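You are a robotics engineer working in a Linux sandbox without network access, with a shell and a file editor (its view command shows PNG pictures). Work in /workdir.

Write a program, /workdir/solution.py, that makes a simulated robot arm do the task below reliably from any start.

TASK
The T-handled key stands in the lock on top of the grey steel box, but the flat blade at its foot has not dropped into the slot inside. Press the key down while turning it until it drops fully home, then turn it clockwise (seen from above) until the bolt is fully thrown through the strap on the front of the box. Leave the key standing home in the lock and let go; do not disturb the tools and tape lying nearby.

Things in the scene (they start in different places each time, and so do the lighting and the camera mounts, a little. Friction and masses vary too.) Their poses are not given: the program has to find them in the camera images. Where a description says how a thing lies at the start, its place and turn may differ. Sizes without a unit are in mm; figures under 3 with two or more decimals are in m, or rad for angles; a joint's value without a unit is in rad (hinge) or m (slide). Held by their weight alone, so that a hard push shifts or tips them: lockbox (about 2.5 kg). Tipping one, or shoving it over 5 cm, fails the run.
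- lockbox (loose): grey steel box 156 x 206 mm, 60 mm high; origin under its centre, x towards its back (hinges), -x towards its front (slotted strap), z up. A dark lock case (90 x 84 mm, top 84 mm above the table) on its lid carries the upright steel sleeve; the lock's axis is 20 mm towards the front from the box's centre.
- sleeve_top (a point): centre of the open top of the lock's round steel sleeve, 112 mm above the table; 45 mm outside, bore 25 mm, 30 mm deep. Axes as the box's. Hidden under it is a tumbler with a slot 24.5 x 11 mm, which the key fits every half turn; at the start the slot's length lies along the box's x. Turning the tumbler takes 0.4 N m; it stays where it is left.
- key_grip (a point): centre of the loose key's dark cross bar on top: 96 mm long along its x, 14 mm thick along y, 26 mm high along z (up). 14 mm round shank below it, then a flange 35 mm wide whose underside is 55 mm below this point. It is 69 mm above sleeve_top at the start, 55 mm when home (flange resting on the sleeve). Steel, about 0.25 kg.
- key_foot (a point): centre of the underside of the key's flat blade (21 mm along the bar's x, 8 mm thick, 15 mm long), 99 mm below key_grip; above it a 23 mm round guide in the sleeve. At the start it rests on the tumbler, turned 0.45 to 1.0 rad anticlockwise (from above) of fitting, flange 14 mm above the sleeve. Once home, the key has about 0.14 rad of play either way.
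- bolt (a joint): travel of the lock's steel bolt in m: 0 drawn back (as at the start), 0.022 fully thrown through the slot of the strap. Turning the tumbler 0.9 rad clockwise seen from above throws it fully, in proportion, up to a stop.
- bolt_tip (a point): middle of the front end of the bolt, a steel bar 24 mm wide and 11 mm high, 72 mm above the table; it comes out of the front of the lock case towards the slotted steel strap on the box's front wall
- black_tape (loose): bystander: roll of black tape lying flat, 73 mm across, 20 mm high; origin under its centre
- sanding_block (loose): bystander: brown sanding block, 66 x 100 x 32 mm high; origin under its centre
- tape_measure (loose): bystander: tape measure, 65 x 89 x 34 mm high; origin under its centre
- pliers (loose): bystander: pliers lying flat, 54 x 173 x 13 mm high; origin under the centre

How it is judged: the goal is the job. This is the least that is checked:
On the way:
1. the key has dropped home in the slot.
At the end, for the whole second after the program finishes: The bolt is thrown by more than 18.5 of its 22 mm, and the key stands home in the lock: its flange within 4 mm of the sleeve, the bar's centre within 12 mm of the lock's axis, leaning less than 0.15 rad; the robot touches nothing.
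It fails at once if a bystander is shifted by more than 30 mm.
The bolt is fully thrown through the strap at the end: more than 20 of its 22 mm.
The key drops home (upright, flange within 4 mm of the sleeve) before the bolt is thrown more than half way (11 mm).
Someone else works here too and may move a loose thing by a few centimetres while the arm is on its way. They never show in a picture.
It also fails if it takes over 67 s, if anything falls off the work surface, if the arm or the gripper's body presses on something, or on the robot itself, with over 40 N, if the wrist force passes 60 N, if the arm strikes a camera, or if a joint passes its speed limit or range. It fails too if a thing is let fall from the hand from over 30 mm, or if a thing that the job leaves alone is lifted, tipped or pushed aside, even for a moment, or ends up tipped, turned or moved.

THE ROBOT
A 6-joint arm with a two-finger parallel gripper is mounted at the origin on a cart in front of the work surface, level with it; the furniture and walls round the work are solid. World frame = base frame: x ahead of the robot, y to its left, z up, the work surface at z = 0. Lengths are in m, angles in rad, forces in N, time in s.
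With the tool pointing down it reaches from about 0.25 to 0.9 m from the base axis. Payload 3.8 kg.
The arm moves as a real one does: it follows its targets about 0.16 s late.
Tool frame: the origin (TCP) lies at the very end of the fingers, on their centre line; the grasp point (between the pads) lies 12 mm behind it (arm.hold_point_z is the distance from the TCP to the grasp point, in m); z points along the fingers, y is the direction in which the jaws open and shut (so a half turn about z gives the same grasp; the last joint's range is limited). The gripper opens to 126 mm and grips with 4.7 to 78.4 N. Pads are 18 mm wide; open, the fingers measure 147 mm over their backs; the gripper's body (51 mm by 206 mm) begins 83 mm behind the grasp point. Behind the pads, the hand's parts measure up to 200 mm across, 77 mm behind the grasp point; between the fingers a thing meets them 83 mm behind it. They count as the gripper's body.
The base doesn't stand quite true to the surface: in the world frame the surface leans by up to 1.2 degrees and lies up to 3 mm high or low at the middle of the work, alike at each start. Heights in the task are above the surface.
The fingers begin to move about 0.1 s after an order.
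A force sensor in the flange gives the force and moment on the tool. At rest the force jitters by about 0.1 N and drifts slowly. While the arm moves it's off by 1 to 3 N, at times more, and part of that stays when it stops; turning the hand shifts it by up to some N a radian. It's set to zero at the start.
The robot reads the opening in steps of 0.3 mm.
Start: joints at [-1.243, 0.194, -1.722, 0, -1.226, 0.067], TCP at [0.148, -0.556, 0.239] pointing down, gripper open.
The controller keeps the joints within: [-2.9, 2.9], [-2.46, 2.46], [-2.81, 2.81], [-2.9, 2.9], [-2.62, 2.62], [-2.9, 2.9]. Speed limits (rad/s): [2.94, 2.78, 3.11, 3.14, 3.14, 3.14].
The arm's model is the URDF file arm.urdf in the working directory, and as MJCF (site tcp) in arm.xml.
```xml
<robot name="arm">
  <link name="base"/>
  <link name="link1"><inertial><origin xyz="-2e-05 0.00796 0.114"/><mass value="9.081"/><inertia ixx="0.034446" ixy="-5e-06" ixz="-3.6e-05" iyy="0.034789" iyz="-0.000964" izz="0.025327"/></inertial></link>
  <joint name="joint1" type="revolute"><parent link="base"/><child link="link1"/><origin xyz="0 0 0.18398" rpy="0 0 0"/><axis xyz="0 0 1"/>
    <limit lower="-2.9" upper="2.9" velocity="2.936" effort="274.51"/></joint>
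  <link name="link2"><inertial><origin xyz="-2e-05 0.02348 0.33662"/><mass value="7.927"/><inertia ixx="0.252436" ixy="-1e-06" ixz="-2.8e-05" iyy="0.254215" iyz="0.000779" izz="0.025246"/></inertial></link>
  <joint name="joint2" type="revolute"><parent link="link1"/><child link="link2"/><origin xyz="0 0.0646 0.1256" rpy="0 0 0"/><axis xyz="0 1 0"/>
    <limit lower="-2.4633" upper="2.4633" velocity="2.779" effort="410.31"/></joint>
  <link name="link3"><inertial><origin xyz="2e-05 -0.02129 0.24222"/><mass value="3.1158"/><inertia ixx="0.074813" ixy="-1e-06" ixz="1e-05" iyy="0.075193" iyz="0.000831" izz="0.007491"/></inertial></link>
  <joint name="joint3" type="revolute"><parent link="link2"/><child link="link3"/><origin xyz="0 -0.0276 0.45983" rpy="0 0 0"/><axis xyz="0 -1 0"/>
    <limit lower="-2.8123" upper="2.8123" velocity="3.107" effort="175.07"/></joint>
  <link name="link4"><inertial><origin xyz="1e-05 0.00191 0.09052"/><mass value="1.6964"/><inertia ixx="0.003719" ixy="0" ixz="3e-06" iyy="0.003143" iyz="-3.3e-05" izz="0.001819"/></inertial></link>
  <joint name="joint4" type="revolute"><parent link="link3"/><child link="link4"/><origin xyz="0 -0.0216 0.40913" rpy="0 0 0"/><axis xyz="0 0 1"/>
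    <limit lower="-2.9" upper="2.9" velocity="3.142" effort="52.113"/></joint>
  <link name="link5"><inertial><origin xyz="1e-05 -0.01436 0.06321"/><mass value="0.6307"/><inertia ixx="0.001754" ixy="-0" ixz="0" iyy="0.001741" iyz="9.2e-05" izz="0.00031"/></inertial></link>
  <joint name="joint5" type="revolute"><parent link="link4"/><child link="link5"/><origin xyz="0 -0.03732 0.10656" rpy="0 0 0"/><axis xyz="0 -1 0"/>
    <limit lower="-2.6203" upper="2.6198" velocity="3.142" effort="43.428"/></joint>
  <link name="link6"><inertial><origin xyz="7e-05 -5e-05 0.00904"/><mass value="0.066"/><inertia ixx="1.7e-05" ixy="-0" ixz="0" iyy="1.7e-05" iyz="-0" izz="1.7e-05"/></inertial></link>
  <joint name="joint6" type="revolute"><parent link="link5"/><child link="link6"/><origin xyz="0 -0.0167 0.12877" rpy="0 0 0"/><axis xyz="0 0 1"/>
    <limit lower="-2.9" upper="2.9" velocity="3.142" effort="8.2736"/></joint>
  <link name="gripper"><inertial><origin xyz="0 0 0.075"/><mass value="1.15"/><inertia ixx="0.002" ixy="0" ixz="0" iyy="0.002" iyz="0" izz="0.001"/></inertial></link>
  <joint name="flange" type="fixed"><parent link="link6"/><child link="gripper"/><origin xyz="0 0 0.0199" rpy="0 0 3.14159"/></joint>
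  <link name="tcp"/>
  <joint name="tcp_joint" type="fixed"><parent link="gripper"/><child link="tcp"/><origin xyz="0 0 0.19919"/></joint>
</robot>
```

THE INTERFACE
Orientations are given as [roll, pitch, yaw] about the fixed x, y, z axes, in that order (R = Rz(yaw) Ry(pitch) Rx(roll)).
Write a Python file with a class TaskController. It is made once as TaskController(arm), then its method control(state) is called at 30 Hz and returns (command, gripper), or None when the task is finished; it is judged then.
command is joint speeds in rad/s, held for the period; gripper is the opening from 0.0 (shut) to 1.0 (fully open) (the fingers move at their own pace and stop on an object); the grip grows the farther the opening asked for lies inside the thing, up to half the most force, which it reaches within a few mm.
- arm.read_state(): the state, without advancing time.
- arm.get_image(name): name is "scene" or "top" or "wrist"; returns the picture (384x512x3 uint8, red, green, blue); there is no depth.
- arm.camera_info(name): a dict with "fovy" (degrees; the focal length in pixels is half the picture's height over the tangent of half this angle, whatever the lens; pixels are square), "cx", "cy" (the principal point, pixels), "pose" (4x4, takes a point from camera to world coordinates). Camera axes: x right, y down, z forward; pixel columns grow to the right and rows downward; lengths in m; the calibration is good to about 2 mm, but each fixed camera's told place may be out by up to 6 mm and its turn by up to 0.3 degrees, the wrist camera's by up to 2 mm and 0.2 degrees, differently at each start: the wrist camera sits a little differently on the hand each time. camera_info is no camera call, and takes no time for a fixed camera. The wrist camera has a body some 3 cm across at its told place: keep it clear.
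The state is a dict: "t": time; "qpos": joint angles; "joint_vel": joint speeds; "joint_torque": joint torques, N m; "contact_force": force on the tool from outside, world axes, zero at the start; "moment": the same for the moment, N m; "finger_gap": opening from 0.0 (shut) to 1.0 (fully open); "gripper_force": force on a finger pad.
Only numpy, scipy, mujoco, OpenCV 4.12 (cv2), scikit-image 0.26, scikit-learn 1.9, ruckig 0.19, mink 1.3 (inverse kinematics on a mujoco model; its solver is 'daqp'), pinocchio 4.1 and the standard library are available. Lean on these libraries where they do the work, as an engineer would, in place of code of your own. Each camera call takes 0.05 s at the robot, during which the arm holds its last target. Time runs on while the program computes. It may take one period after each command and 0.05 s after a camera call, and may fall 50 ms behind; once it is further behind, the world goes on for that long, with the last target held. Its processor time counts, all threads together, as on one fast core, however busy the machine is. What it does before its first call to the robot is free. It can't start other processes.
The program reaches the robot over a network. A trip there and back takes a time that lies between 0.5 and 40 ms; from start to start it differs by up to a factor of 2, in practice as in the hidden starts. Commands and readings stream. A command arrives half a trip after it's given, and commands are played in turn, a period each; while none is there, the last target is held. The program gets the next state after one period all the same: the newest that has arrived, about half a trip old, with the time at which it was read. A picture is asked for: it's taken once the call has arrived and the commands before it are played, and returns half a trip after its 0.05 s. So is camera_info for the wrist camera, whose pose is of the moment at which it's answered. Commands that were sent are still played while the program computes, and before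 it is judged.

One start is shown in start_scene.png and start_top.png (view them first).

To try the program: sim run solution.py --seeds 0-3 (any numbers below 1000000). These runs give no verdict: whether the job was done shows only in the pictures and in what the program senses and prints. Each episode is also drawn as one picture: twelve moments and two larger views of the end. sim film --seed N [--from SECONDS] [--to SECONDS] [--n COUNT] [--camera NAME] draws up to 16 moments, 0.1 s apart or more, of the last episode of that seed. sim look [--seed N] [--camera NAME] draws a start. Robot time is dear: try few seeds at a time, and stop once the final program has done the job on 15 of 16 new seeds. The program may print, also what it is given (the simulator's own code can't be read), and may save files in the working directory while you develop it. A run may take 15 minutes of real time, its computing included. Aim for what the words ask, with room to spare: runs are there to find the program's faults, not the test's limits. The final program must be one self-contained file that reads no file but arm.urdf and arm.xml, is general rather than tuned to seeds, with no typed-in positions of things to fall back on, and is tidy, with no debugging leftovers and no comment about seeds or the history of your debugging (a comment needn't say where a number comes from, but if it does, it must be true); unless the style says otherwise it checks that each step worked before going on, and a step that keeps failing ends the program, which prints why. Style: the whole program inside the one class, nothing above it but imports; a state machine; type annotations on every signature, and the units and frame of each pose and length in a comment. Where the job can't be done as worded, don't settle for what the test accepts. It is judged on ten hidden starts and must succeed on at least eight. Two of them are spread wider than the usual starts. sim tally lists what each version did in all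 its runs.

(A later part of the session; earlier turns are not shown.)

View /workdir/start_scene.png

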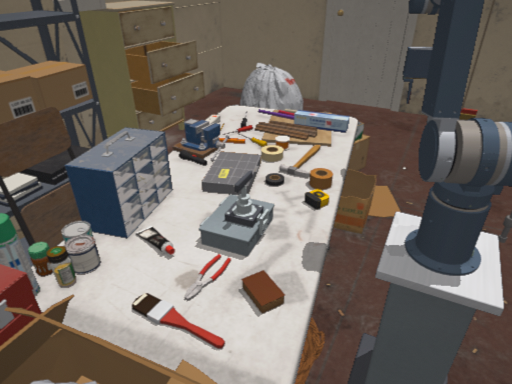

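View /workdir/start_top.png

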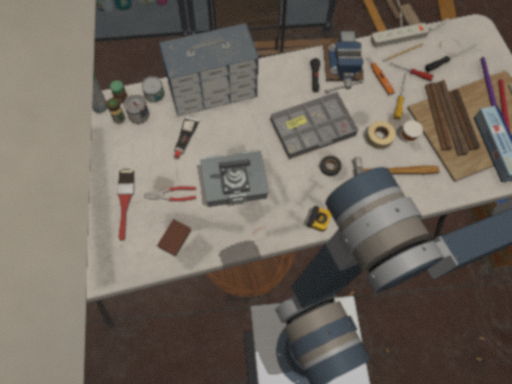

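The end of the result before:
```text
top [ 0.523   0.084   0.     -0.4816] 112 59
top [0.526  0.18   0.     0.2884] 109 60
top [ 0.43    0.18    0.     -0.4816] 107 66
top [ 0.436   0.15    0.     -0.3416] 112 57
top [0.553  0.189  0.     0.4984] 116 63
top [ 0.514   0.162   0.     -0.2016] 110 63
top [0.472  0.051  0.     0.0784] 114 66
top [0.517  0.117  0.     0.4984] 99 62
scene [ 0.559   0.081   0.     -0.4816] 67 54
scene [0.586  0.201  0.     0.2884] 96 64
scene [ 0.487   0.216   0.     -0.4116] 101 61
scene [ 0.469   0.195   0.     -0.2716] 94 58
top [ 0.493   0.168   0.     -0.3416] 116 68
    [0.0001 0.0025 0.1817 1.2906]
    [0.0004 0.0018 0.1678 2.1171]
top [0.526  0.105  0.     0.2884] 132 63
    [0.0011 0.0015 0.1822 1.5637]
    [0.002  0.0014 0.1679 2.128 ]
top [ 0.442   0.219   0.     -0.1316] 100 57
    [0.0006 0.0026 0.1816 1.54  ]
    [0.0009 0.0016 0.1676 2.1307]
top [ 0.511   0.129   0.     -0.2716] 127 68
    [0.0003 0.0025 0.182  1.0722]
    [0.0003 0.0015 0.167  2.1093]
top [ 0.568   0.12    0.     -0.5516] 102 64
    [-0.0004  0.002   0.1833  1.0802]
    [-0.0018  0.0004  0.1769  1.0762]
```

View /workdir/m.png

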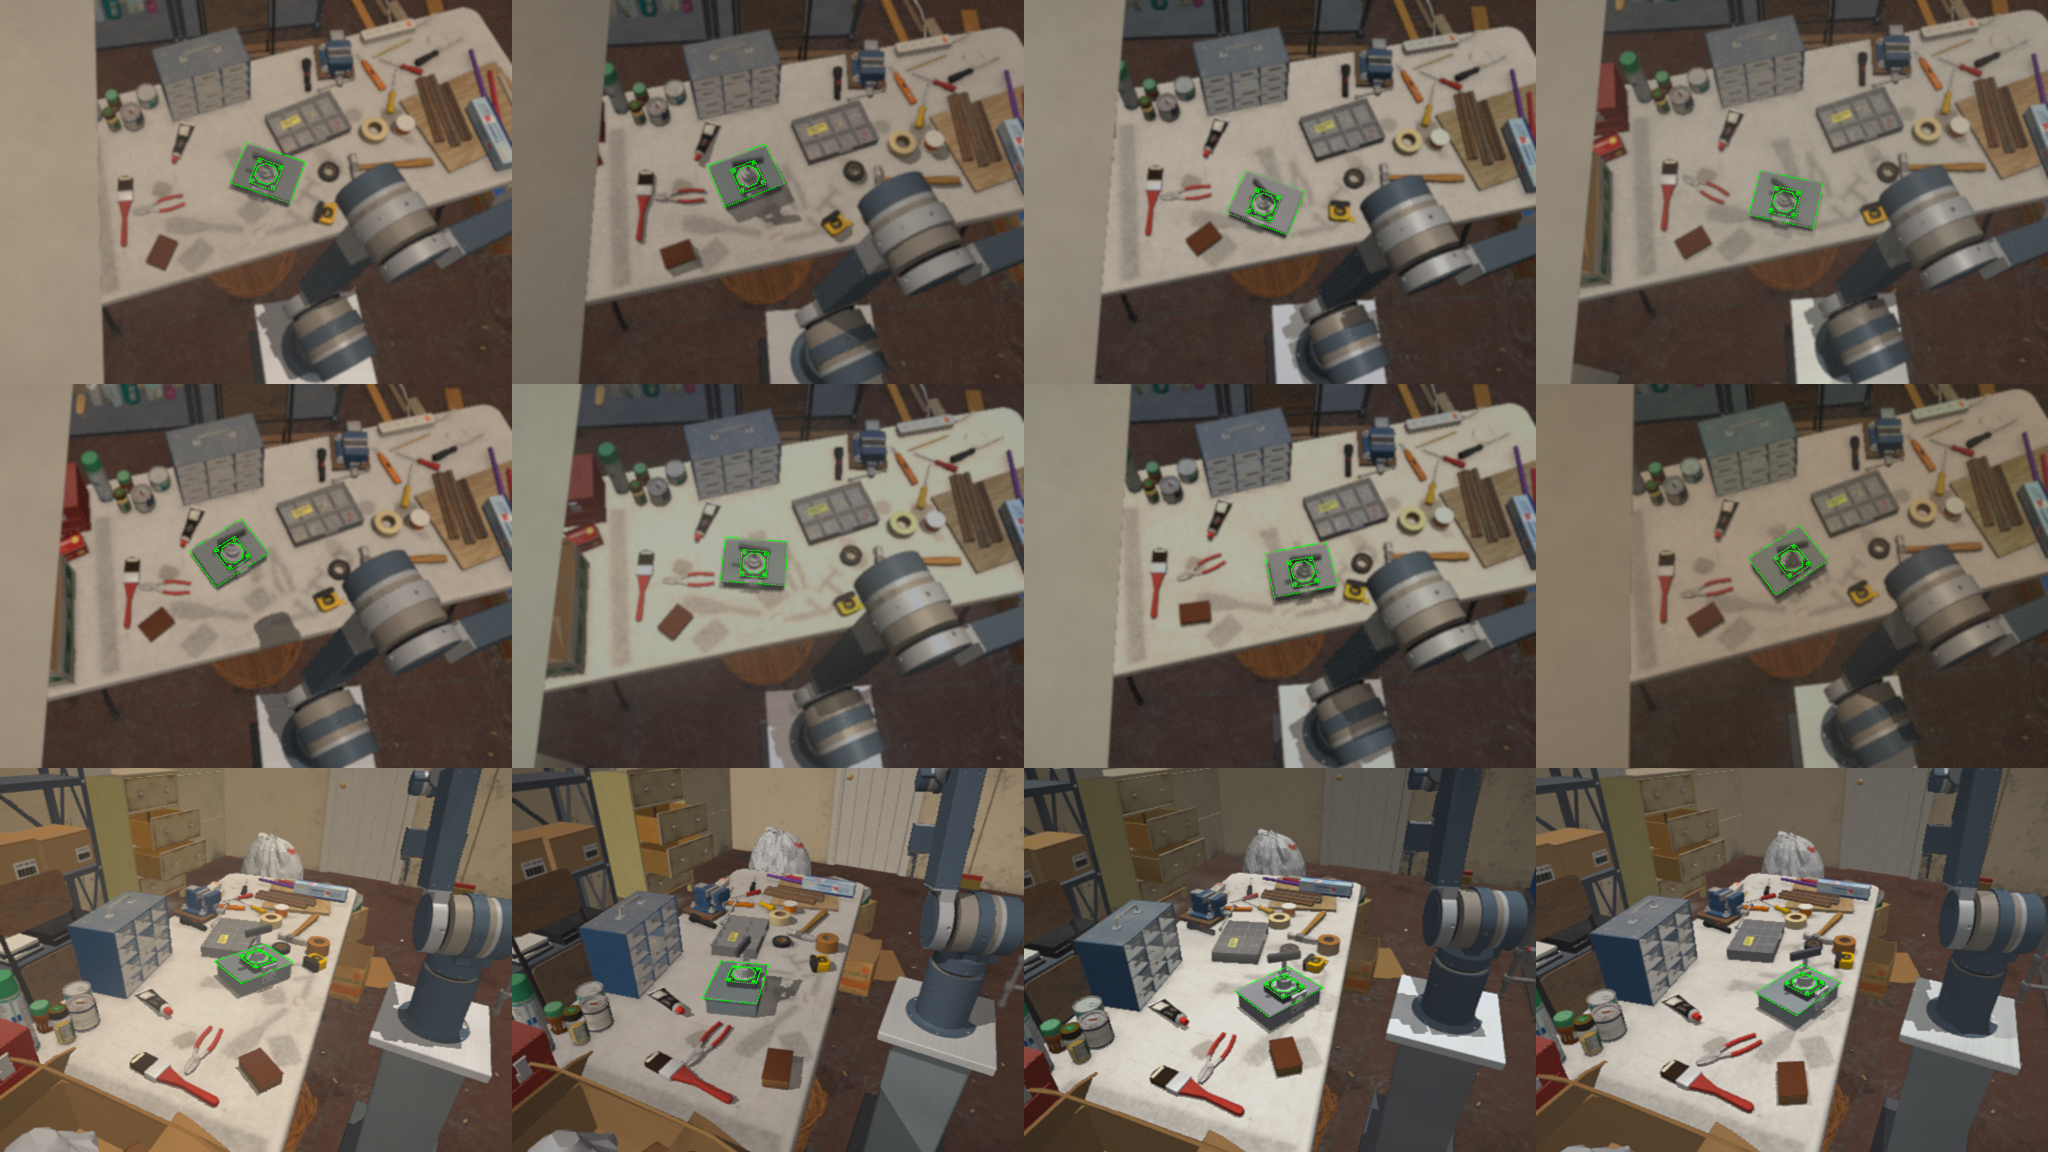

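```bash
cd /workdir; cat > fault.py <<'E'

_B2=TaskController
class TaskController(_B2):
    a=b=c=False
    def _locate(s):
        r=yield from super()._locate(); s.lock[:2]+=[.04,-.035]; s.lock[3]+=.25; return r
    def _approach(s):
        if not s.a: s.a=True; s.lock[:2]+=[-.025,.03]
        return (yield from super()._approach())
    def _trouble(s):
        if s.state.name=='THROW' and not s.b and s._key_angle(s.hand[3])>.7: s.b=True; return 'injected'
        return super()._trouble()
E
cat solution.py dbg_tail.py fault.py > dbgf.py; sim run dbgf.py --seeds 14
```

```text
seed 14: ran (64.54 s, 6.08 s of it while the program computed)
  peaks (forces smoothed over 0.04 s; joint_speed as a share of its limit): {'wrist_N': 25.49, 'joint_speed': 0.63}
  printed:
      1.2 s LOCATE: box near x 0.595, y 0.201 m in the top picture
      8.6 s SURVEY: lock at x 0.5967, y 0.1915 m, yaw 0.51 rad; bar 182 mm high, 1.44 rad anticlockwise of the box's x
     10.5 s APPROACH: trying again: the box has moved by 39 mm
     19.5 s SURVEY: lock at x 0.5967, y 0.1914 m, yaw 0.51 rad; bar 183 mm high, 1.45 rad anticlockwise of the box's x
     23.2 s APPROACH: last look agrees to 0.8 mm
     24.6 s GRIP: holding the bar, jaws at 13.8 mm
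     30.0 s SEARCH: blade entered the slot after 1.28 rad
     31.8 s SEAT: key home, 13.9 mm down
     34.2 s THROW: trying again: injected
     43.1 s SURVEY: lock at x 0.5966, y 0.1914 m, yaw 0.51 rad; bar 170 mm high, 2.64 rad anticlockwise of the box's x
     47.9 s APPROACH: last look agrees to 0.4 mm
     49.2 s GRIP: holding the bar, jaws at 13.8 mm
     53.5 s THROW: no clear stop at 1.25 rad, 0.58 N m (running 0.48)
     62.6 s INSPECT: key turned to 1.13 rad, bar 168 mm high and 2.4 mm off axis; box moved 0.5 mm, -0.116 rad
     62.6 s DONE: finished
    saved 0.597_0.191
seed 14 drawn, picture: /workdir/pics/film_9_14.png
1 run
```

```bash
cd /workdir; cat > t7.py <<'E'
import pickle,glob,os,sys,numpy as np
from plot import plot
S=[];A=np.arange(.1,1.26,.002);M=[];F=[];X=[]
for f in sorted(glob.glob('data/r_*'),key=os.path.getmtime)[-int(sys.argv[1]):]:
    p,l=pickle.load(open(f,'rb'));yaw=[x for x in p if x[3]=='APPROACH'][-1][5][3]
    l=[s for s in l if s['state'] in('THROW',)];t=np.array([s['t'] for s in l]);k=np.flatnonzero(np.diff(t)>2);l=l[k[-1]+1:] if len(k) else l
    a=np.array([(yaw-s['meas'][3]+1)%np.pi-1 for s in l]);w=np.array([s['w'] for s in l]);n=a.argmax()+1;a=np.maximum.accumulate(a[:n])
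    g=lambda y:np.interp(A,a,y[:n]);M.append(np.clip(g(w[:,3]),.4,1));F.append(g(w[:,2]));X.append(g(np.hypot(w[:,0],w[:,1])));print(f)
plot(A*10,[('Mz vs 10*angle',np.array(M).T),('Fz',np.array(F).T),('side',np.array(X).T)],'z.png',H=350)
E
python t7.py 6
```

View /workdir/z.png

```text
data/r_0.564_0.117.pkl
data/r_0.517_0.129.pkl
data/r_0.503_0.167.pkl
data/r_0.526_0.107.pkl
data/r_0.442_0.220.pkl
data/r_0.597_0.191.pkl
```

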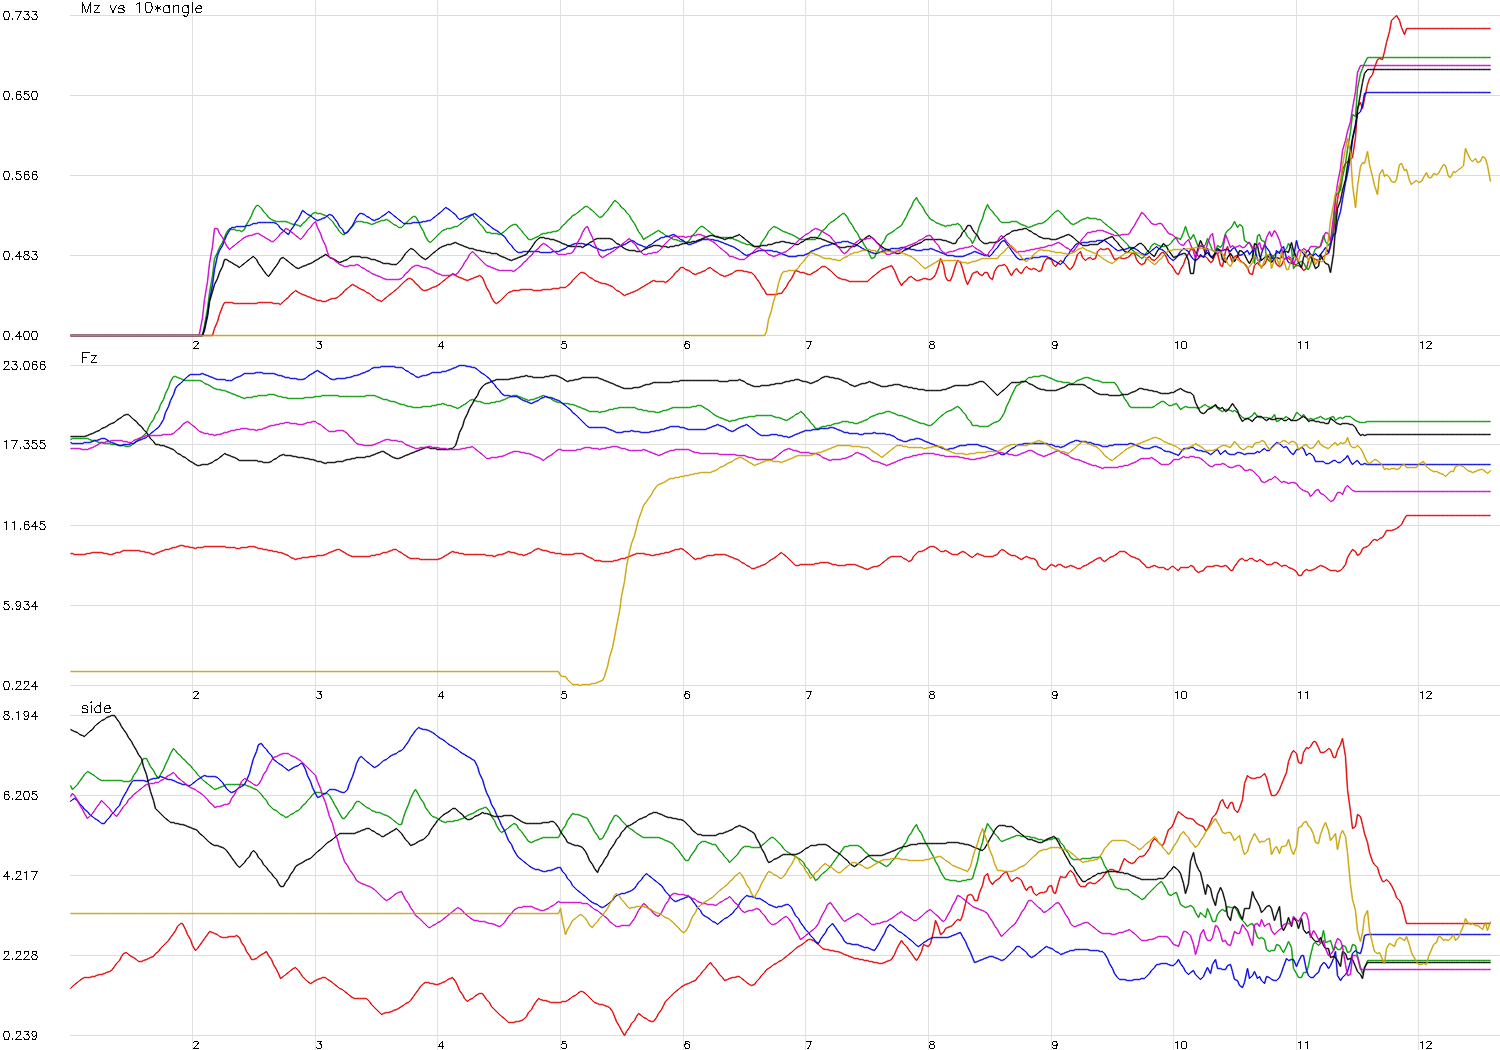

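```bash
cd /workdir; python - <<'E'
s=open('solution.py').read()
def rep(a,b):
    global s
    assert s.count(a)==1,a
    s=s.replace(a,b)
def between(a,b,body):
    global s
    i=s.index(a);j=s.index(b,i)
    s=s[:i]+body+s[j:]
between("    SEARCH_PRESS =","    def __init__",'''    SEARCH_PRESS = 9.0    # N
    SEAT_PRESS = 14.0     # N
    THROW_PRESS = 26.0    # N; keeps the box from turning on the table
    MAX_FORCE = 45.0      # N
    SIDE_SLACK = 2.0      # N of sideways force put down to sensor error
    YIELD = 1.5e-4        # m/s per N
    FOLLOW_SPEED = 0.003  # m/s more when nothing bears under the key
    TURN_RATE = 0.35      # rad/s
    CREEP_RATE = 0.08     # rad/s
    TWIST_YIELD = 0.3     # rad/s per N m
    CATCH_TORQUE = 0.25   # N m that means the blade is driving the tumbler
    RUN_TORQUE = 0.55     # N m expected of tumbler and flange, until measured
    STOP_TORQUE = 0.07    # N m above the running torque
    MAX_TORQUE = 0.9      # N m

''')
rep("force > self.HOLD_PRESS / 2","force > self.SEAT_PRESS / 2")
rep("self._press_speed(self.HOLD_PRESS), -self.TWIST","self._press_speed(self.SEAT_PRESS), -self.TWIST")
rep("angle, torque = self._key_angle(self.stop_yaw), self._wrench()[3]","angle = self._key_angle(self.stop_yaw)\n            *_, force, torque = self._wrench()")
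rep("            yield self._comply(self._press_speed(self.HOLD_PRESS), rate)","            bearing = force > 0.75 * self.THROW_PRESS\n            yield self._comply(self._press_speed(self.THROW_PRESS), rate if bearing else 0.0)")
rep("self.STOP_ANGLE + 0.12:","self.STOP_ANGLE + 2 * self.ANGLE_SLACK:")
rep("""        for _ in range(round(self.PLAY / self.TURN_RATE / self.DT)):  # unload within the play
            yield self._comply(0.0, -self.TURN_RATE)""","""        for _ in range(round(1.0 / self.DT)):  # ease off for a second, turning back within the play
            yield self._comply(self._press_speed(self.SEARCH_PRESS), -self.PLAY)""")
open('solution.py','w').write(s)
E
cat solution.py dbg_tail.py > dbg.py; sim run dbg.py --seeds 14-15; python t7.py 2; cp z.png b.png;  python pl.py
```

View /workdir/z.png

```text
seed 14: ran (38.5 s, 3.49 s of it while the program computed)
  peaks (forces smoothed over 0.04 s; joint_speed as a share of its limit): {'wrist_N': 35.25, 'joint_speed': 0.63}
  printed:
      1.2 s LOCATE: box near x 0.595, y 0.201 m in the top picture
      8.7 s SURVEY: lock at x 0.5968, y 0.1915 m, yaw 0.51 rad; bar 183 mm high, 1.45 rad anticlockwise of the box's x
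     12.4 s APPROACH: last look agrees to 0.5 mm
     13.8 s GRIP: holding the bar, jaws at 13.8 mm
     19.2 s SEARCH: blade entered the slot after 1.26 rad
     21.2 s SEAT: key home, 13.9 mm down
     26.8 s THROW: stop felt at 1.15 rad, 0.58 N m (running 0.50)
     36.6 s INSPECT: key turned to 1.15 rad, bar 171 mm high and 2.5 mm off axis; box moved 0.3 mm, -0.000 rad
     36.6 s DONE: finished
    saved 0.597_0.191
seed 15: ran (38.12 s, 3.44 s of it while the program computed)
  peaks (forces smoothed over 0.04 s; joint_speed as a share of its limit): {'wrist_N': 33.12, 'joint_speed': 0.63}
  printed:
      1.2 s LOCATE: box near x 0.541, y 0.174 m in the top picture
      8.6 s SURVEY: lock at x 0.5408, y 0.1699 m, yaw -0.11 rad; bar 181 mm high, 1.45 rad anticlockwise of the box's x
     12.7 s APPROACH: last look agrees to 0.7 mm
     14.0 s GRIP: holding the bar, jaws at 13.8 mm
     19.4 s SEARCH: blade entered the slot after 1.26 rad
     21.2 s SEAT: key home, 13.8 mm down
     26.8 s THROW: stop felt at 1.14 rad, 0.58 N m (running 0.50)
     36.3 s INSPECT: key turned to 1.14 rad, bar 167 mm high and 1.9 mm off axis; box moved 0.4 mm, -0.001 rad
     36.3 s DONE: finished
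    saved 0.540_0.170
seed 14 drawn, picture: /workdir/pics/film_11_14.png
seed 15 drawn, picture: /workdir/pics/film_11_15.png
2 run
data/r_0.540_0.170.pkl
data/r_0.597_0.191.pkl
```

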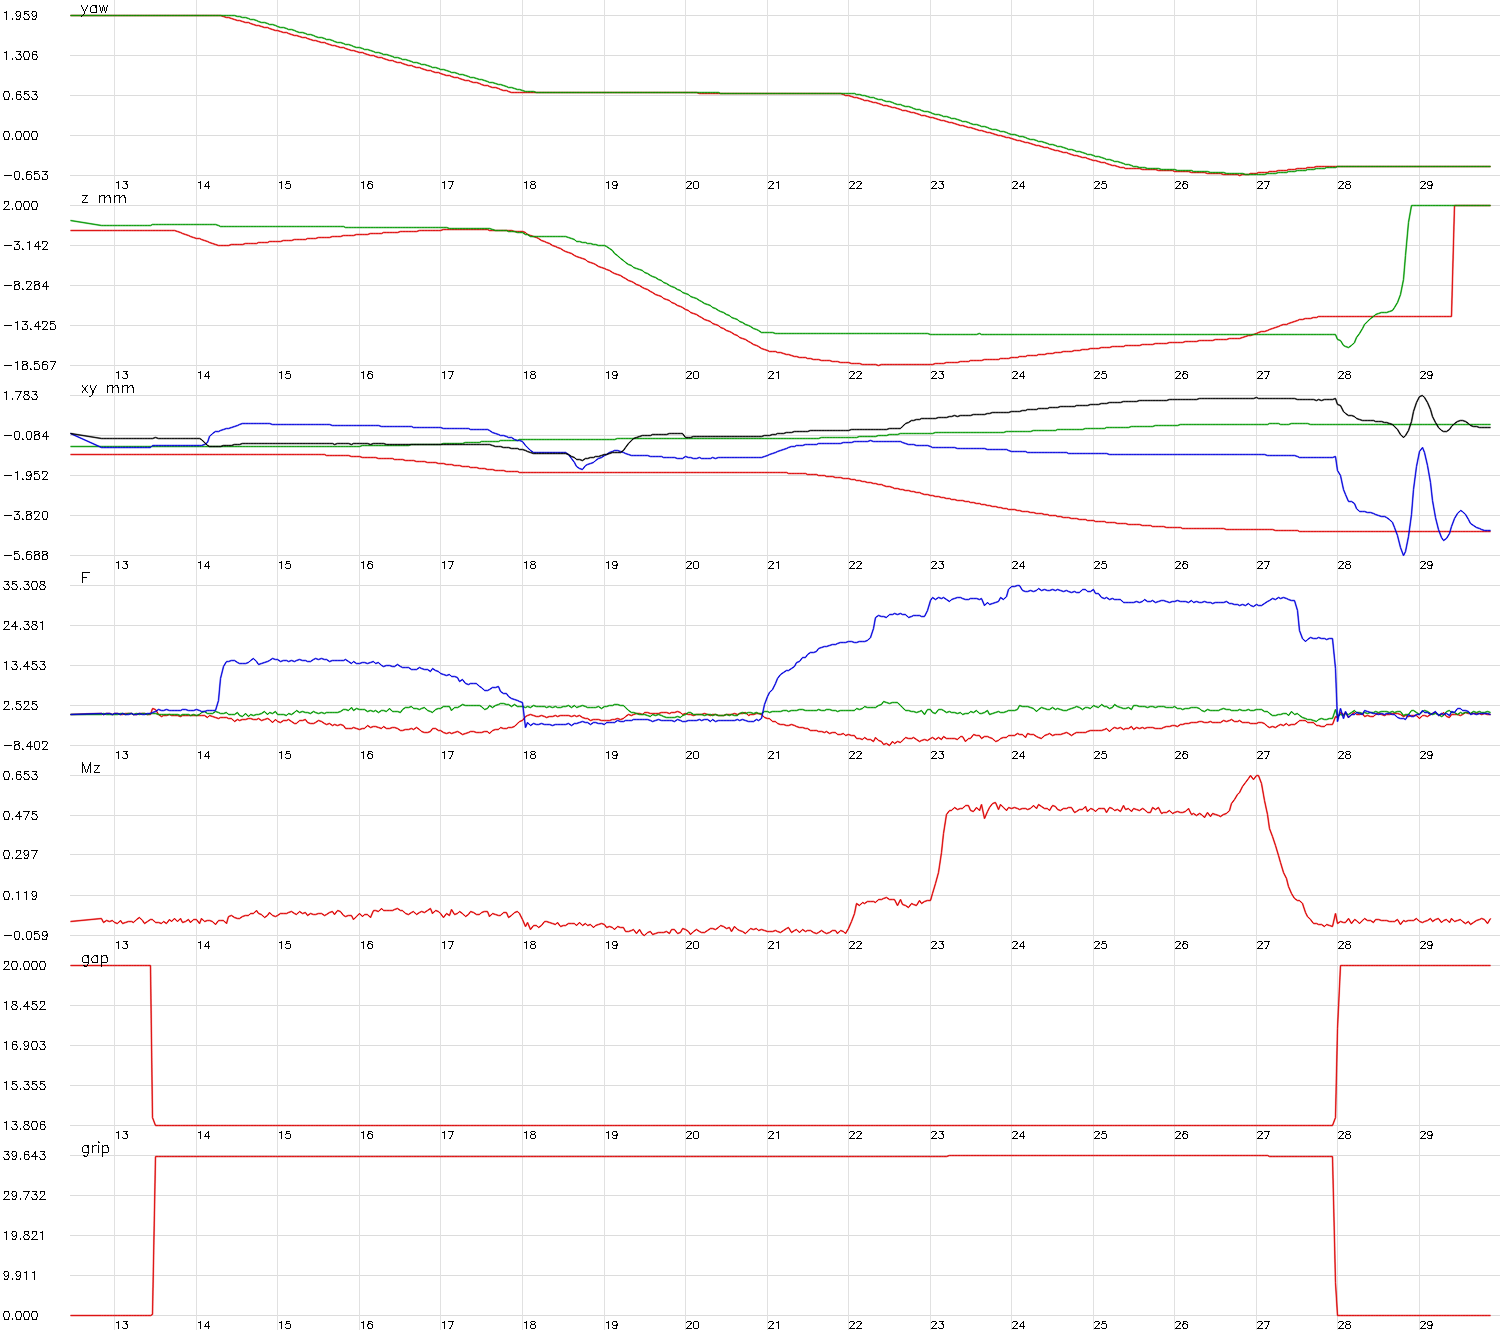

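```bash
cd /workdir; python - <<'E'
s=open('solution.py').read()
def rep(a,b):
    global s
    assert s.count(a)==1,a
    s=s.replace(a,b)
rep("THROW_PRESS = 26.0","THROW_PRESS = 23.0")
rep("MAX_FORCE = 45.0","MAX_FORCE = 40.0")
rep("self.BAR_Z - self.DROP / 2","self.BAR_Z - self.DROP / 3")
rep("""            bar = min((np.array([0.0, 0.0, height, yaw]) for yaw in np.arange(0.0, np.pi, 0.05)),
                      key=lambda guess: cost(guess, 6.0))
""","""            guesses = [np.array([0.0, 0.0, height, yaw]) for yaw in np.arange(0.0, np.pi, 0.05)]
            bar = guesses[np.argmin([cost(guess, 6.0) for guess in guesses])]
""")
rep("best = min(fits, key=lambda fit: fit.fun)","best = fits[np.argmin([fit.fun for fit in fits])]")
rep('''        """Lock-frame points to world points, m."""
        return points @ self._rotation(lock[3]).T + lock[:3]''','''        """Points (m) of a frame at `pose` = [x, y, z, yaw] (m, rad), in that frame's parent."""
        return points @ self._rotation(pose[3]).T + pose[:3]''')
rep("def _place(self, lock:","def _place(self, pose:")
rep("""    def _sample(view: View, pixels: np.ndarray) -> np.ndarray:
""",'''    def _sample(view: View, pixels: np.ndarray) -> np.ndarray:
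        """Log brightness at pixels (column, row)."""
''')
rep("""    def _rotation(yaw: float) -> np.ndarray:
""",'''    def _rotation(yaw: float) -> np.ndarray:
        """3x3 turn by `yaw` rad about z."""
''')
rep("""    def _harmonics(yaw: Any) -> np.ndarray:
""",'''    def _harmonics(yaw: Any) -> np.ndarray:
        """Terms of the force sensor's offset at one hand yaw or many (rad)."""
''')
rep("""    def _command(self, q: np.ndarray) -> Command:
""",'''    def _command(self, q: np.ndarray) -> Command:
        """Takes the joint targets to `q` (rad) in one period."""
''')
rep("""    def _via_release(self, following: State) -> State:
""",'''    def _via_release(self, following: State) -> State:
        """Lets go and rises before going on to `following`."""
''')
rep("""    def _regrip(self, why: str) -> State:
""",'''    def _regrip(self, why: str) -> State:
        """Counts a failure at the key; lets go, then starts again from the survey or gives up."""
''')
rep("""        def ring(sides: int, flat: float) -> np.ndarray:
""",'''        def ring(sides: int, flat: float) -> np.ndarray:
            """Corners (m) of a regular polygon whose sides lie `flat` m from its centre."""
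''')
rep("""        def gradient(z: float) -> np.ndarray:
""",'''        def gradient(z: float) -> np.ndarray:
            """Saturated gradient, as x + iy, on the level plane at world height `z` m."""
''')
rep("""            def miss(pose: np.ndarray) -> np.ndarray:
""",'''            def miss(pose: np.ndarray) -> np.ndarray:
                """Distance (px) from each found edge to the model's, at a lock pose."""
''')
rep("# short of the stop by this leaves","# stopping this early leaves")
open('solution.py','w').write(s)
E
sed -n 1,345p solution.py; python -m pyflakes solution.py 2>&1 | head
```

```bash
cd /workdir; sim run solution.py --seeds 100-103
```

```text
import enum
import itertools
from collections import Counter, deque
from typing import Any, Generator, NamedTuple, Optional

import cv2
import mink
import mujoco
import numpy as np
import ruckig
from scipy.ndimage import map_coordinates
from scipy.optimize import least_squares, minimize
from scipy.spatial.transform import Rotation


class TaskController:
    """Seats the T-handled key in the lockbox, throws the bolt and lets go.

    Units are m, rad, s, N and N m. Frames:
      world: the robot's base frame, z up.
      lock:  origin on the lock's axis at table level, x to the box's hinges, z up.
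    A "lock pose" is [x, y, z, yaw] of the lock frame in the world.
    A "hand pose" is [x, y, z, yaw] of the TCP in the world, fingers pointing down; its yaw is
    that of the tool's x axis and is not wrapped, so turning clockwise always lowers it.
    """

    class State(enum.Enum):
        LOCATE = enum.auto()    # find the box with a fixed camera
        SURVEY = enum.auto()    # look from three sides; calibrate wrist camera and force sensor
        APPROACH = enum.auto()  # lower the open jaws round the bar; check the box is still there
        GRIP = enum.auto()
        SEARCH = enum.auto()    # press and turn until the blade enters the slot
        SEAT = enum.auto()      # press the key fully home
        THROW = enum.auto()     # turn clockwise to the bolt's stop
        RELEASE = enum.auto()
        INSPECT = enum.auto()   # check that the key is home and the lock fully turned
        DONE = enum.auto()
        FAILED = enum.auto()

    class View(NamedTuple):
        shade: np.ndarray   # log brightness, in which edges keep their contrast under shadow
        pose: np.ndarray    # 4x4, camera to world, m
        focal: float        # px
        centre: np.ndarray  # principal point, px

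    Command = tuple[np.ndarray, float]     # joint speeds in rad/s, jaw opening 0..1
    Action = Generator[Command, None, Any]  # yields one command per period

    DT = 1 / 30        # s
    TIME_LIMIT = 63.0  # s, after which the program lets go and gives up
    LOOK_TIME = 6.0    # s that must be left to begin a state in which the hand is empty
    MAX_TRIES = 3
    NO_BOX = "the wrist camera doesn't see the box"

    # Lockbox and key: m, lock frame.
    LID_X, LID_Y, LID_Z = (-0.058, 0.098), 0.103, 0.060
    CASE_X, CASE_Y, CASE_Z = 0.045, 0.042, 0.084
    PLATE_FLAT, PLATE_Z = 0.034, 0.087  # bright octagon round the sleeve: axis to flat, height
    SCREW_X, SCREW_Y, SCREW_R, SCREW_Z = 0.036, 0.034, 0.0045, 0.085
    BAR_HALF, BAR_BEVEL = (0.048, 0.007, 0.013), 0.003
    BAR_Z = 0.181  # bar's centre before the key has dropped
    DROP = 0.014
    # Key angles: rad, clockwise from the lock frame's x, along which the slot starts.
    PLAY = 0.14
    STOP_ANGLE = 1.13  # of the hand at the bolt's stop: the throw, the play and the give in the grip
    ANGLE_SLACK = 0.03  # stopping this early leaves the bolt 0.7 mm short

    # Vision.
    AREA_CENTRE, AREA_HALF = (0.55, 0.0), (0.28, 0.55)  # searched for the box: m, world x, y
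    MIN_EDGE_SHARE = 0.4    # share of the model's edge points that a wrist picture must confirm
    MIN_BAR_CONTRAST = 0.3  # of 1
    MAX_SIGHT_ERROR = 0.007  # m
    MOVED = 0.004           # m of disagreement between views that means the box was moved

    # Motion.
    REACH = (0.25, 0.85)             # from the base axis, m
    LOOK_Z = 0.27                    # TCP above the table when looking, m
    SURVEY_WRIST = (2.0, 0.0, -2.0)  # last joint at each survey view, rad
    WRIST_LIMIT = 2.8                # rad
    GRIP_DEPTH = 0.003               # grasp point below the bar's centre, m
    JAW_TRAVEL = 0.126               # m

    # Contact.
    SEARCH_PRESS = 9.0    # N
    SEAT_PRESS = 14.0     # N
    THROW_PRESS = 23.0    # N; keeps the box from turning on the table
    MAX_FORCE = 40.0      # N
    SIDE_SLACK = 2.0      # N of sideways force put down to sensor error
    YIELD = 1.5e-4        # m/s per N
    FOLLOW_SPEED = 0.003  # m/s more when nothing bears under the key
    TURN_RATE = 0.35      # rad/s
    CREEP_RATE = 0.08     # rad/s
    TWIST_YIELD = 0.3     # rad/s per N m
    CATCH_TORQUE = 0.25   # N m that means the blade is driving the tumbler
    RUN_TORQUE = 0.55     # N m expected of tumbler and flange, until measured
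    STOP_TORQUE = 0.07    # N m above the running torque
    MAX_TORQUE = 0.9      # N m

    def __init__(self, arm: Any) -> None:
        self.model = mujoco.MjModel.from_xml_path("arm.xml")
        self.config = mink.Configuration(self.model)
        self.task = mink.FrameTask("tcp", "site", position_cost=1.0, orientation_cost=1.0)
        self.edges, self.normals, self.on_lid = self._edge_model()
        self.arm = arm
        self.reading: dict[str, Any] = {}
        self.history: list[tuple[float, np.ndarray]] = []  # hand yaw and raw wrench, each period
        self.bias = np.zeros((3, 4))    # wrench offset = [1, cos yaw, sin yaw] @ bias
        self.q = np.zeros(6)            # commanded joint angles, rad
        self.hand = np.zeros(4)         # commanded hand pose
        self.jaws = 1.0                 # commanded opening, 0..1
        self.lock = np.zeros(4)         # lock pose
        self.bar = np.zeros(4)          # bar's [x, y, z, yaw] as last seen: m, rad, lock frame
        self.sight_error = np.zeros(2)  # wrist camera's error in x, y: m, turning with the hand
        self.cameras = itertools.cycle(("top", "scene"))
        self.home = False
        self.rest_z = 0.0               # TCP's z with the blade resting on the tumbler: m, world
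        self.stop_yaw = 0.0             # hand's yaw at the end of the throw: rad, world
        self.state = self.State.LOCATE
        self.after_release = self.State.INSPECT
        self.failures: Counter[TaskController.State] = Counter()
        self.machine = self._run()

    def control(self, state: dict[str, Any]) -> Optional[Command]:
        self.reading = state
        wrench = np.append(state["contact_force"], state["moment"][2])
        self.history.append((self._measured_hand()[3], wrench))
        return next(self.machine, None)

    # ------------------------------------------------------------------ state machine

    def _run(self) -> Action:
        S = self.State
        handlers = {S.LOCATE: self._locate, S.SURVEY: self._survey, S.APPROACH: self._approach,
                    S.GRIP: self._grip, S.SEARCH: self._search, S.SEAT: self._seat,
                    S.THROW: self._throw, S.RELEASE: self._release, S.INSPECT: self._inspect}
        self.q = np.array(self.reading["qpos"], dtype=float)
        self.hand = self._measured_hand()
        while self.state in handlers:
            empty_handed = self.state in (S.LOCATE, S.SURVEY, S.APPROACH, S.INSPECT)
            if empty_handed and self.reading["t"] > self.TIME_LIMIT - self.LOOK_TIME:
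                self._say("giving up: out of time")
                self.state = S.FAILED
            else:
                self.state = yield from handlers[self.state]()
        self._say("finished")

    def _say(self, text: str) -> None:
        print(f"{self.reading['t']:5.1f} s {self.state.name}: {text}")

    def _retry(self, why: str, resume: State) -> State:
        """Counts a failure of the current state; returns where to go on."""
        self.failures[self.state] += 1
        if self.failures[self.state] >= self.MAX_TRIES:
            self._say(f"giving up: {why}")
            return self.State.FAILED
        self._say(f"trying again: {why}")
        return resume

    def _via_release(self, following: State) -> State:
        """Lets go and rises before going on to `following`."""
        self.after_release = following
        return self.State.RELEASE

    def _regrip(self, why: str) -> State:
        """Counts a failure at the key; lets go, then starts again from the survey or gives up."""
        return self._via_release(self._retry(why, self.State.SURVEY))

    def _locate(self) -> Action:
        camera = next(self.cameras)
        lock = self._match(self._view(camera), self.AREA_CENTRE, self.AREA_HALF,
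                           0.003, np.arange(-np.pi, np.pi, 0.07))
        yield from self._wait(self.DT)
        if not self.REACH[0] < np.linalg.norm(lock[:2]) < self.REACH[1]:
            return self._retry(f"the {camera} camera shows no box within reach", self.State.LOCATE)
        self.lock = lock
        self._say(f"box near x {lock[0]:.3f}, y {lock[1]:.3f} m in the {camera} picture")
        return self.State.SURVEY

    def _survey(self) -> Action:
        problem = yield from self._look_round()
        if problem:
            return self._retry(problem, self.State.LOCATE if problem == self.NO_BOX else self.State.SURVEY)
        self._say(f"lock at x {self.lock[0]:.4f}, y {self.lock[1]:.4f} m, yaw {self.lock[3]:.2f} rad; bar "
                  f"{self.bar[2] * 1e3:.0f} mm high, {self.bar[3] % np.pi:.2f} rad anticlockwise of the box's x")
        return self.State.APPROACH

    def _approach(self) -> Action:
        # Of the two equal grasps, take the one that leaves the last joint the longer clockwise run.
        wrist = (self._azimuth() - self.lock[3] - self.bar[3] + self.WRIST_LIMIT) % np.pi - self.WRIST_LIMIT
        yaw = self._azimuth() - wrist
        grasp_z = self.BAR_Z - self.DROP * self.home - self.GRIP_DEPTH - self.arm.hold_point_z
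        for height, pace in ((self.LOOK_Z, 1.0), (grasp_z, 0.25)):
            yield from self._move(self._above_lock(height, yaw), pace)
            lock = self._find_lock(self._view("wrist"))
            if lock is None:
                return self._regrip(self.NO_BOX)
            lock[:2] -= self._rotation(yaw)[:2, :2] @ self.sight_error
            shift = np.linalg.norm(lock[:2] - self.lock[:2])
            if shift > self.MOVED or abs(np.sin(lock[3] - self.lock[3])) > 0.05:
                self.lock = lock
                return self._regrip(f"the box has moved by {shift * 1e3:.0f} mm")
        self._say(f"last look agrees to {shift * 1e3:.1f} mm")
        self.bias[0] += self._wrench(5)
        return self.State.GRIP

    def _grip(self) -> Action:
        self.jaws = 0.0
        gaps: deque[float] = deque(maxlen=10)  # m
        for _ in range(round(4.0 / self.DT)):
            yield self._comply()
            gaps.append(self.reading["finger_gap"] * self.JAW_TRAVEL)
            if gaps[-1] < self.JAW_TRAVEL / 2 and np.ptp(gaps) < 0.0005:
                break
        if abs(gaps[-1] - 2 * self.BAR_HALF[1]) > 0.004:
            return self._regrip(f"the jaws stopped at {gaps[-1] * 1e3:.0f} mm, not on the bar")
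        self._say(f"holding the bar, jaws at {gaps[-1] * 1e3:.1f} mm")
        return self.State.THROW if self.home else self.State.SEARCH

    def _search(self) -> Action:
        """Turns only while the blade bears on the tumbler, so that it can't run past the slot."""
        self.rest_z = self._measured_hand()[2]
        start = self.hand[3]
        while self.rest_z - self._measured_hand()[2] < 0.004 and self._wrench()[3] < self.CATCH_TORQUE:
            trouble = self._trouble()
            if trouble or start - self.hand[3] > np.pi + 2 * self.PLAY:
                return self._regrip(trouble or "no slot in half a turn")
            bearing = self._wrench()[2] > self.SEARCH_PRESS / 2
            yield self._comply(self._press_speed(self.SEARCH_PRESS), self.TURN_RATE if bearing else 0.0)
        self._say(f"blade entered the slot after {start - self.hand[3]:.2f} rad")
        return self.State.SEAT

    def _seat(self) -> Action:
        """Presses down, giving way to torque so that the blade doesn't rub on the slot's walls."""
        depths: deque[float] = deque([0.0], maxlen=8)  # m
        for _ in range(round(8.0 / self.DT)):
            trouble = self._trouble()
            if trouble:
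                return self._regrip(trouble)
            *_, force, torque = self._wrench()
            depths.append(self.rest_z - self._measured_hand()[2])
            resting = force > self.SEAT_PRESS / 2 and np.ptp(depths) < 0.0002
            if resting and abs(depths[-1] - self.DROP) < 0.003:
                self.home = True
                self._say(f"key home, {depths[-1] * 1e3:.1f} mm down")
                return self.State.THROW
            if depths[-1] > self.DROP + 0.005:
                break
            yield self._comply(self._press_speed(self.SEAT_PRESS), -self.TWIST_YIELD * torque)
        return self._regrip(f"the key went down {depths[-1] * 1e3:.1f} mm")

    def _throw(self) -> Action:
        """Creeps up to the stop and halts on a small rise in torque: the box turns easily."""
        running = deque([self.RUN_TORQUE], maxlen=30)  # N m
        while True:
            self.stop_yaw = self._measured_hand()[3]
            angle = self._key_angle(self.stop_yaw)
            *_, force, torque = self._wrench()
            near = angle > self.STOP_ANGLE - self.ANGLE_SLACK
            if not near and torque > self.CATCH_TORQUE:
                running.append(torque)
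            stopped = near and torque > np.median(running) + self.STOP_TORQUE
            if stopped or torque > self.MAX_TORQUE or angle > self.STOP_ANGLE + 2 * self.ANGLE_SLACK:
                break
            trouble = self._trouble()
            if trouble:
                return self._regrip(trouble)
            rate = self.CREEP_RATE if angle > self.STOP_ANGLE - 0.15 else self.TURN_RATE
            bearing = force > 0.75 * self.THROW_PRESS
            yield self._comply(self._press_speed(self.THROW_PRESS), rate if bearing else 0.0)
        self._say(f"{'stop felt' if stopped else 'no clear stop'} at {angle:.2f} rad, "
                  f"{torque:.2f} N m (running {np.median(running):.2f})")
        for _ in range(round(1.0 / self.DT)):  # ease off for a second, turning back within the play
            yield self._comply(self._press_speed(self.SEARCH_PRESS), -self.PLAY)
        return self._via_release(self.State.INSPECT)

    def _release(self) -> Action:
        self.jaws = 1.0
        for _ in range(round(3.0 / self.DT)):
            if self.reading["finger_gap"] > 0.9:
                break
            yield from self._wait(self.DT)
        else:
            return self._retry("the jaws don't open", self.State.RELEASE)
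        yield from self._move(np.array([*self.hand[:2], self.lock[2] + self.LOOK_Z, self.hand[3]]), pace=0.4)
        return self.after_release

    def _inspect(self) -> Action:
        """The key's angle at the stop is taken against the box as it now lies, in case it turned."""
        before = self.lock
        problem = yield from self._look_round()
        if problem:
            return self._retry(problem, self.State.INSPECT)
        angle, off_axis = self._key_angle(self.stop_yaw), np.linalg.norm(self.bar[:2])
        self._say(f"key turned to {angle:.2f} rad, bar {self.bar[2] * 1e3:.0f} mm high and "
                  f"{off_axis * 1e3:.1f} mm off axis; box moved "
                  f"{np.linalg.norm(self.lock[:2] - before[:2]) * 1e3:.1f} mm, "
                  f"{np.sin(self.lock[3] - before[3]):.3f} rad")
        if not self.home or off_axis > 0.010:
            return self._retry("the key doesn't stand home", self.State.APPROACH)
        if angle < self.STOP_ANGLE - self.ANGLE_SLACK:
            return self._retry("the bolt isn't fully thrown", self.State.APPROACH)
        return self.State.DONE

    def _look_round(self) -> Action:
        """Measures the lock and the key from three sides; returns what went wrong, if anything.
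        The camera's mounting error turns with the hand and the lock doesn't, which tells them
        apart. The same sweep maps the force sensor's offset, which also turns with the hand."""
        views, locks, yaws, marks = [], [], [], []
        for wrist in self.SURVEY_WRIST:
            yield from self._move(self._above_lock(self.LOOK_Z, self._azimuth() - wrist))
            view = self._view("wrist")
            lock = self._find_lock(view)
            if lock is None:
                return self.NO_BOX
            self.lock = lock
            views.append(view)
            locks.append(lock)
            yaws.append(self.hand[3])
            marks.append(len(self.history))

        seen = np.array(locks)
        design = np.vstack([np.hstack([np.eye(2), self._rotation(yaw)[:2, :2]]) for yaw in yaws])
        solution = np.linalg.lstsq(design, seen[:, :2].ravel(), rcond=None)[0]
        misfit = np.abs(design @ solution - seen[:, :2].ravel()).max()
        if misfit > self.MOVED / 2 or np.linalg.norm(solution[2:]) > self.MAX_SIGHT_ERROR:
            return "the box moved between the views"
        self.lock = np.array([*solution[:2], seen[:, 2].mean(), seen[-1, 3]])
        self.sight_error = solution[2:]

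        bar = self._find_bar(views, locks)
        if bar is None:
            return "the wrist camera doesn't see the key"
        self.bar = bar
        could_fit = -2 * self.PLAY < self._key_angle(self.lock[3] + bar[3]) < self.STOP_ANGLE + 2 * self.PLAY
        self.home = bool(could_fit and bar[2] < self.BAR_Z - self.DROP / 3)

        sweep, wrenches = map(np.array, zip(*self.history[marks[0]:]))
        self.bias = np.linalg.lstsq(self._harmonics(sweep).T, wrenches, rcond=None)[0]
        return ""

    # ------------------------------------------------------------------ motion and touch

    @staticmethod
    def _rotation(yaw: float) -> np.ndarray:
        """3x3 turn by `yaw` rad about z."""
```

```text
seed 100: ran (38.18 s, 3.42 s of it while the program computed)
  peaks (forces smoothed over 0.04 s; joint_speed as a share of its limit): {'wrist_N': 29.13, 'joint_speed': 0.63}
  printed:
      1.2 s LOCATE: box near x 0.472, y 0.075 m in the top picture
      8.5 s SURVEY: lock at x 0.4748, y 0.0826 m, yaw -0.51 rad; bar 183 mm high, 1.41 rad anticlockwise of the box's x
     12.8 s APPROACH: last look agrees to 0.4 mm
     14.1 s GRIP: holding the bar, jaws at 13.8 mm
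     19.6 s SEARCH: blade entered the slot after 1.18 rad
     21.5 s SEAT: key home, 13.7 mm down
     27.0 s THROW: stop felt at 1.14 rad, 0.55 N m (running 0.48)
     36.4 s INSPECT: key turned to 1.14 rad, bar 168 mm high and 2.3 mm off axis; box moved 0.2 mm, 0.001 rad
     36.4 s DONE: finished
seed 101: ran (39.1 s, 3.44 s of it while the program computed)
  peaks (forces smoothed over 0.04 s; joint_speed as a share of its limit): {'wrist_N': 33.85, 'joint_speed': 0.63}
  printed:
      1.2 s LOCATE: box near x 0.433, y 0.201 m in the top picture
      8.7 s SURVEY: lock at x 0.4320, y 0.2002 m, yaw 0.49 rad; bar 182 mm high, 1.48 rad anticlockwise of the box's x
     12.6 s APPROACH: last look agrees to 0.2 mm
     13.9 s GRIP: holding the bar, jaws at 13.8 mm
     19.7 s SEARCH: blade entered the slot after 1.27 rad
     21.8 s SEAT: key home, 13.9 mm down
     27.5 s THROW: stop felt at 1.14 rad, 0.62 N m (running 0.54)
     37.3 s INSPECT: key turned to 1.14 rad, bar 168 mm high and 2.2 mm off axis; box moved 0.2 mm, -0.001 rad
     37.3 s DONE: finished
seed 102: ran (38.5 s, 3.38 s of it while the program computed)
  peaks (forces smoothed over 0.04 s; joint_speed as a share of its limit): {'wrist_N': 36.35, 'joint_speed': 0.63}
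  printed:
      1.2 s LOCATE: box near x 0.583, y 0.105 m in the top picture
      8.6 s SURVEY: lock at x 0.5737, y 0.1000 m, yaw 0.50 rad; bar 185 mm high, 1.50 rad anticlockwise of the box's x
     12.2 s APPROACH: last look agrees to 0.8 mm
     13.5 s GRIP: holding the bar, jaws at 13.8 mm
     19.4 s SEARCH: blade entered the slot after 1.33 rad
     21.2 s SEAT: key home, 13.9 mm down
     26.8 s THROW: stop felt at 1.15 rad, 0.59 N m (running 0.50)
     36.7 s INSPECT: key turned to 1.15 rad, bar 168 mm high and 2.1 mm off axis; box moved 0.1 mm, 0.002 rad
     36.7 s DONE: finished
seed 103: ran (37.67 s, 3.48 s of it while the program computed)
  peaks (forces smoothed over 0.04 s; joint_speed as a share of its limit): {'wrist_N': 38.53, 'joint_speed': 0.63}
  printed:
      1.2 s LOCATE: box near x 0.499, y 0.105 m in the top picture
      8.6 s SURVEY: lock at x 0.4991, y 0.0900 m, yaw 0.08 rad; bar 182 mm high, 1.19 rad anticlockwise of the box's x
     12.8 s APPROACH: last look agrees to 0.5 mm
     14.1 s GRIP: holding the bar, jaws at 13.8 mm
     18.6 s SEARCH: blade entered the slot after 1.00 rad
     20.5 s SEAT: key home, 13.8 mm down
     26.2 s THROW: stop felt at 1.15 rad, 0.58 N m (running 0.50)
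     35.8 s INSPECT: key turned to 1.15 rad, bar 168 mm high and 2.2 mm off axis; box moved 0.6 mm, -0.003 rad
     35.8 s DONE: finished
seed 100 drawn, picture: /workdir/pics/film_15_100.png
seed 101 drawn, picture: /workdir/pics/film_15_101.png
seed 102 drawn, picture: /workdir/pics/film_15_102.png
seed 103 drawn, picture: /workdir/pics/film_15_103.png
4 run
```

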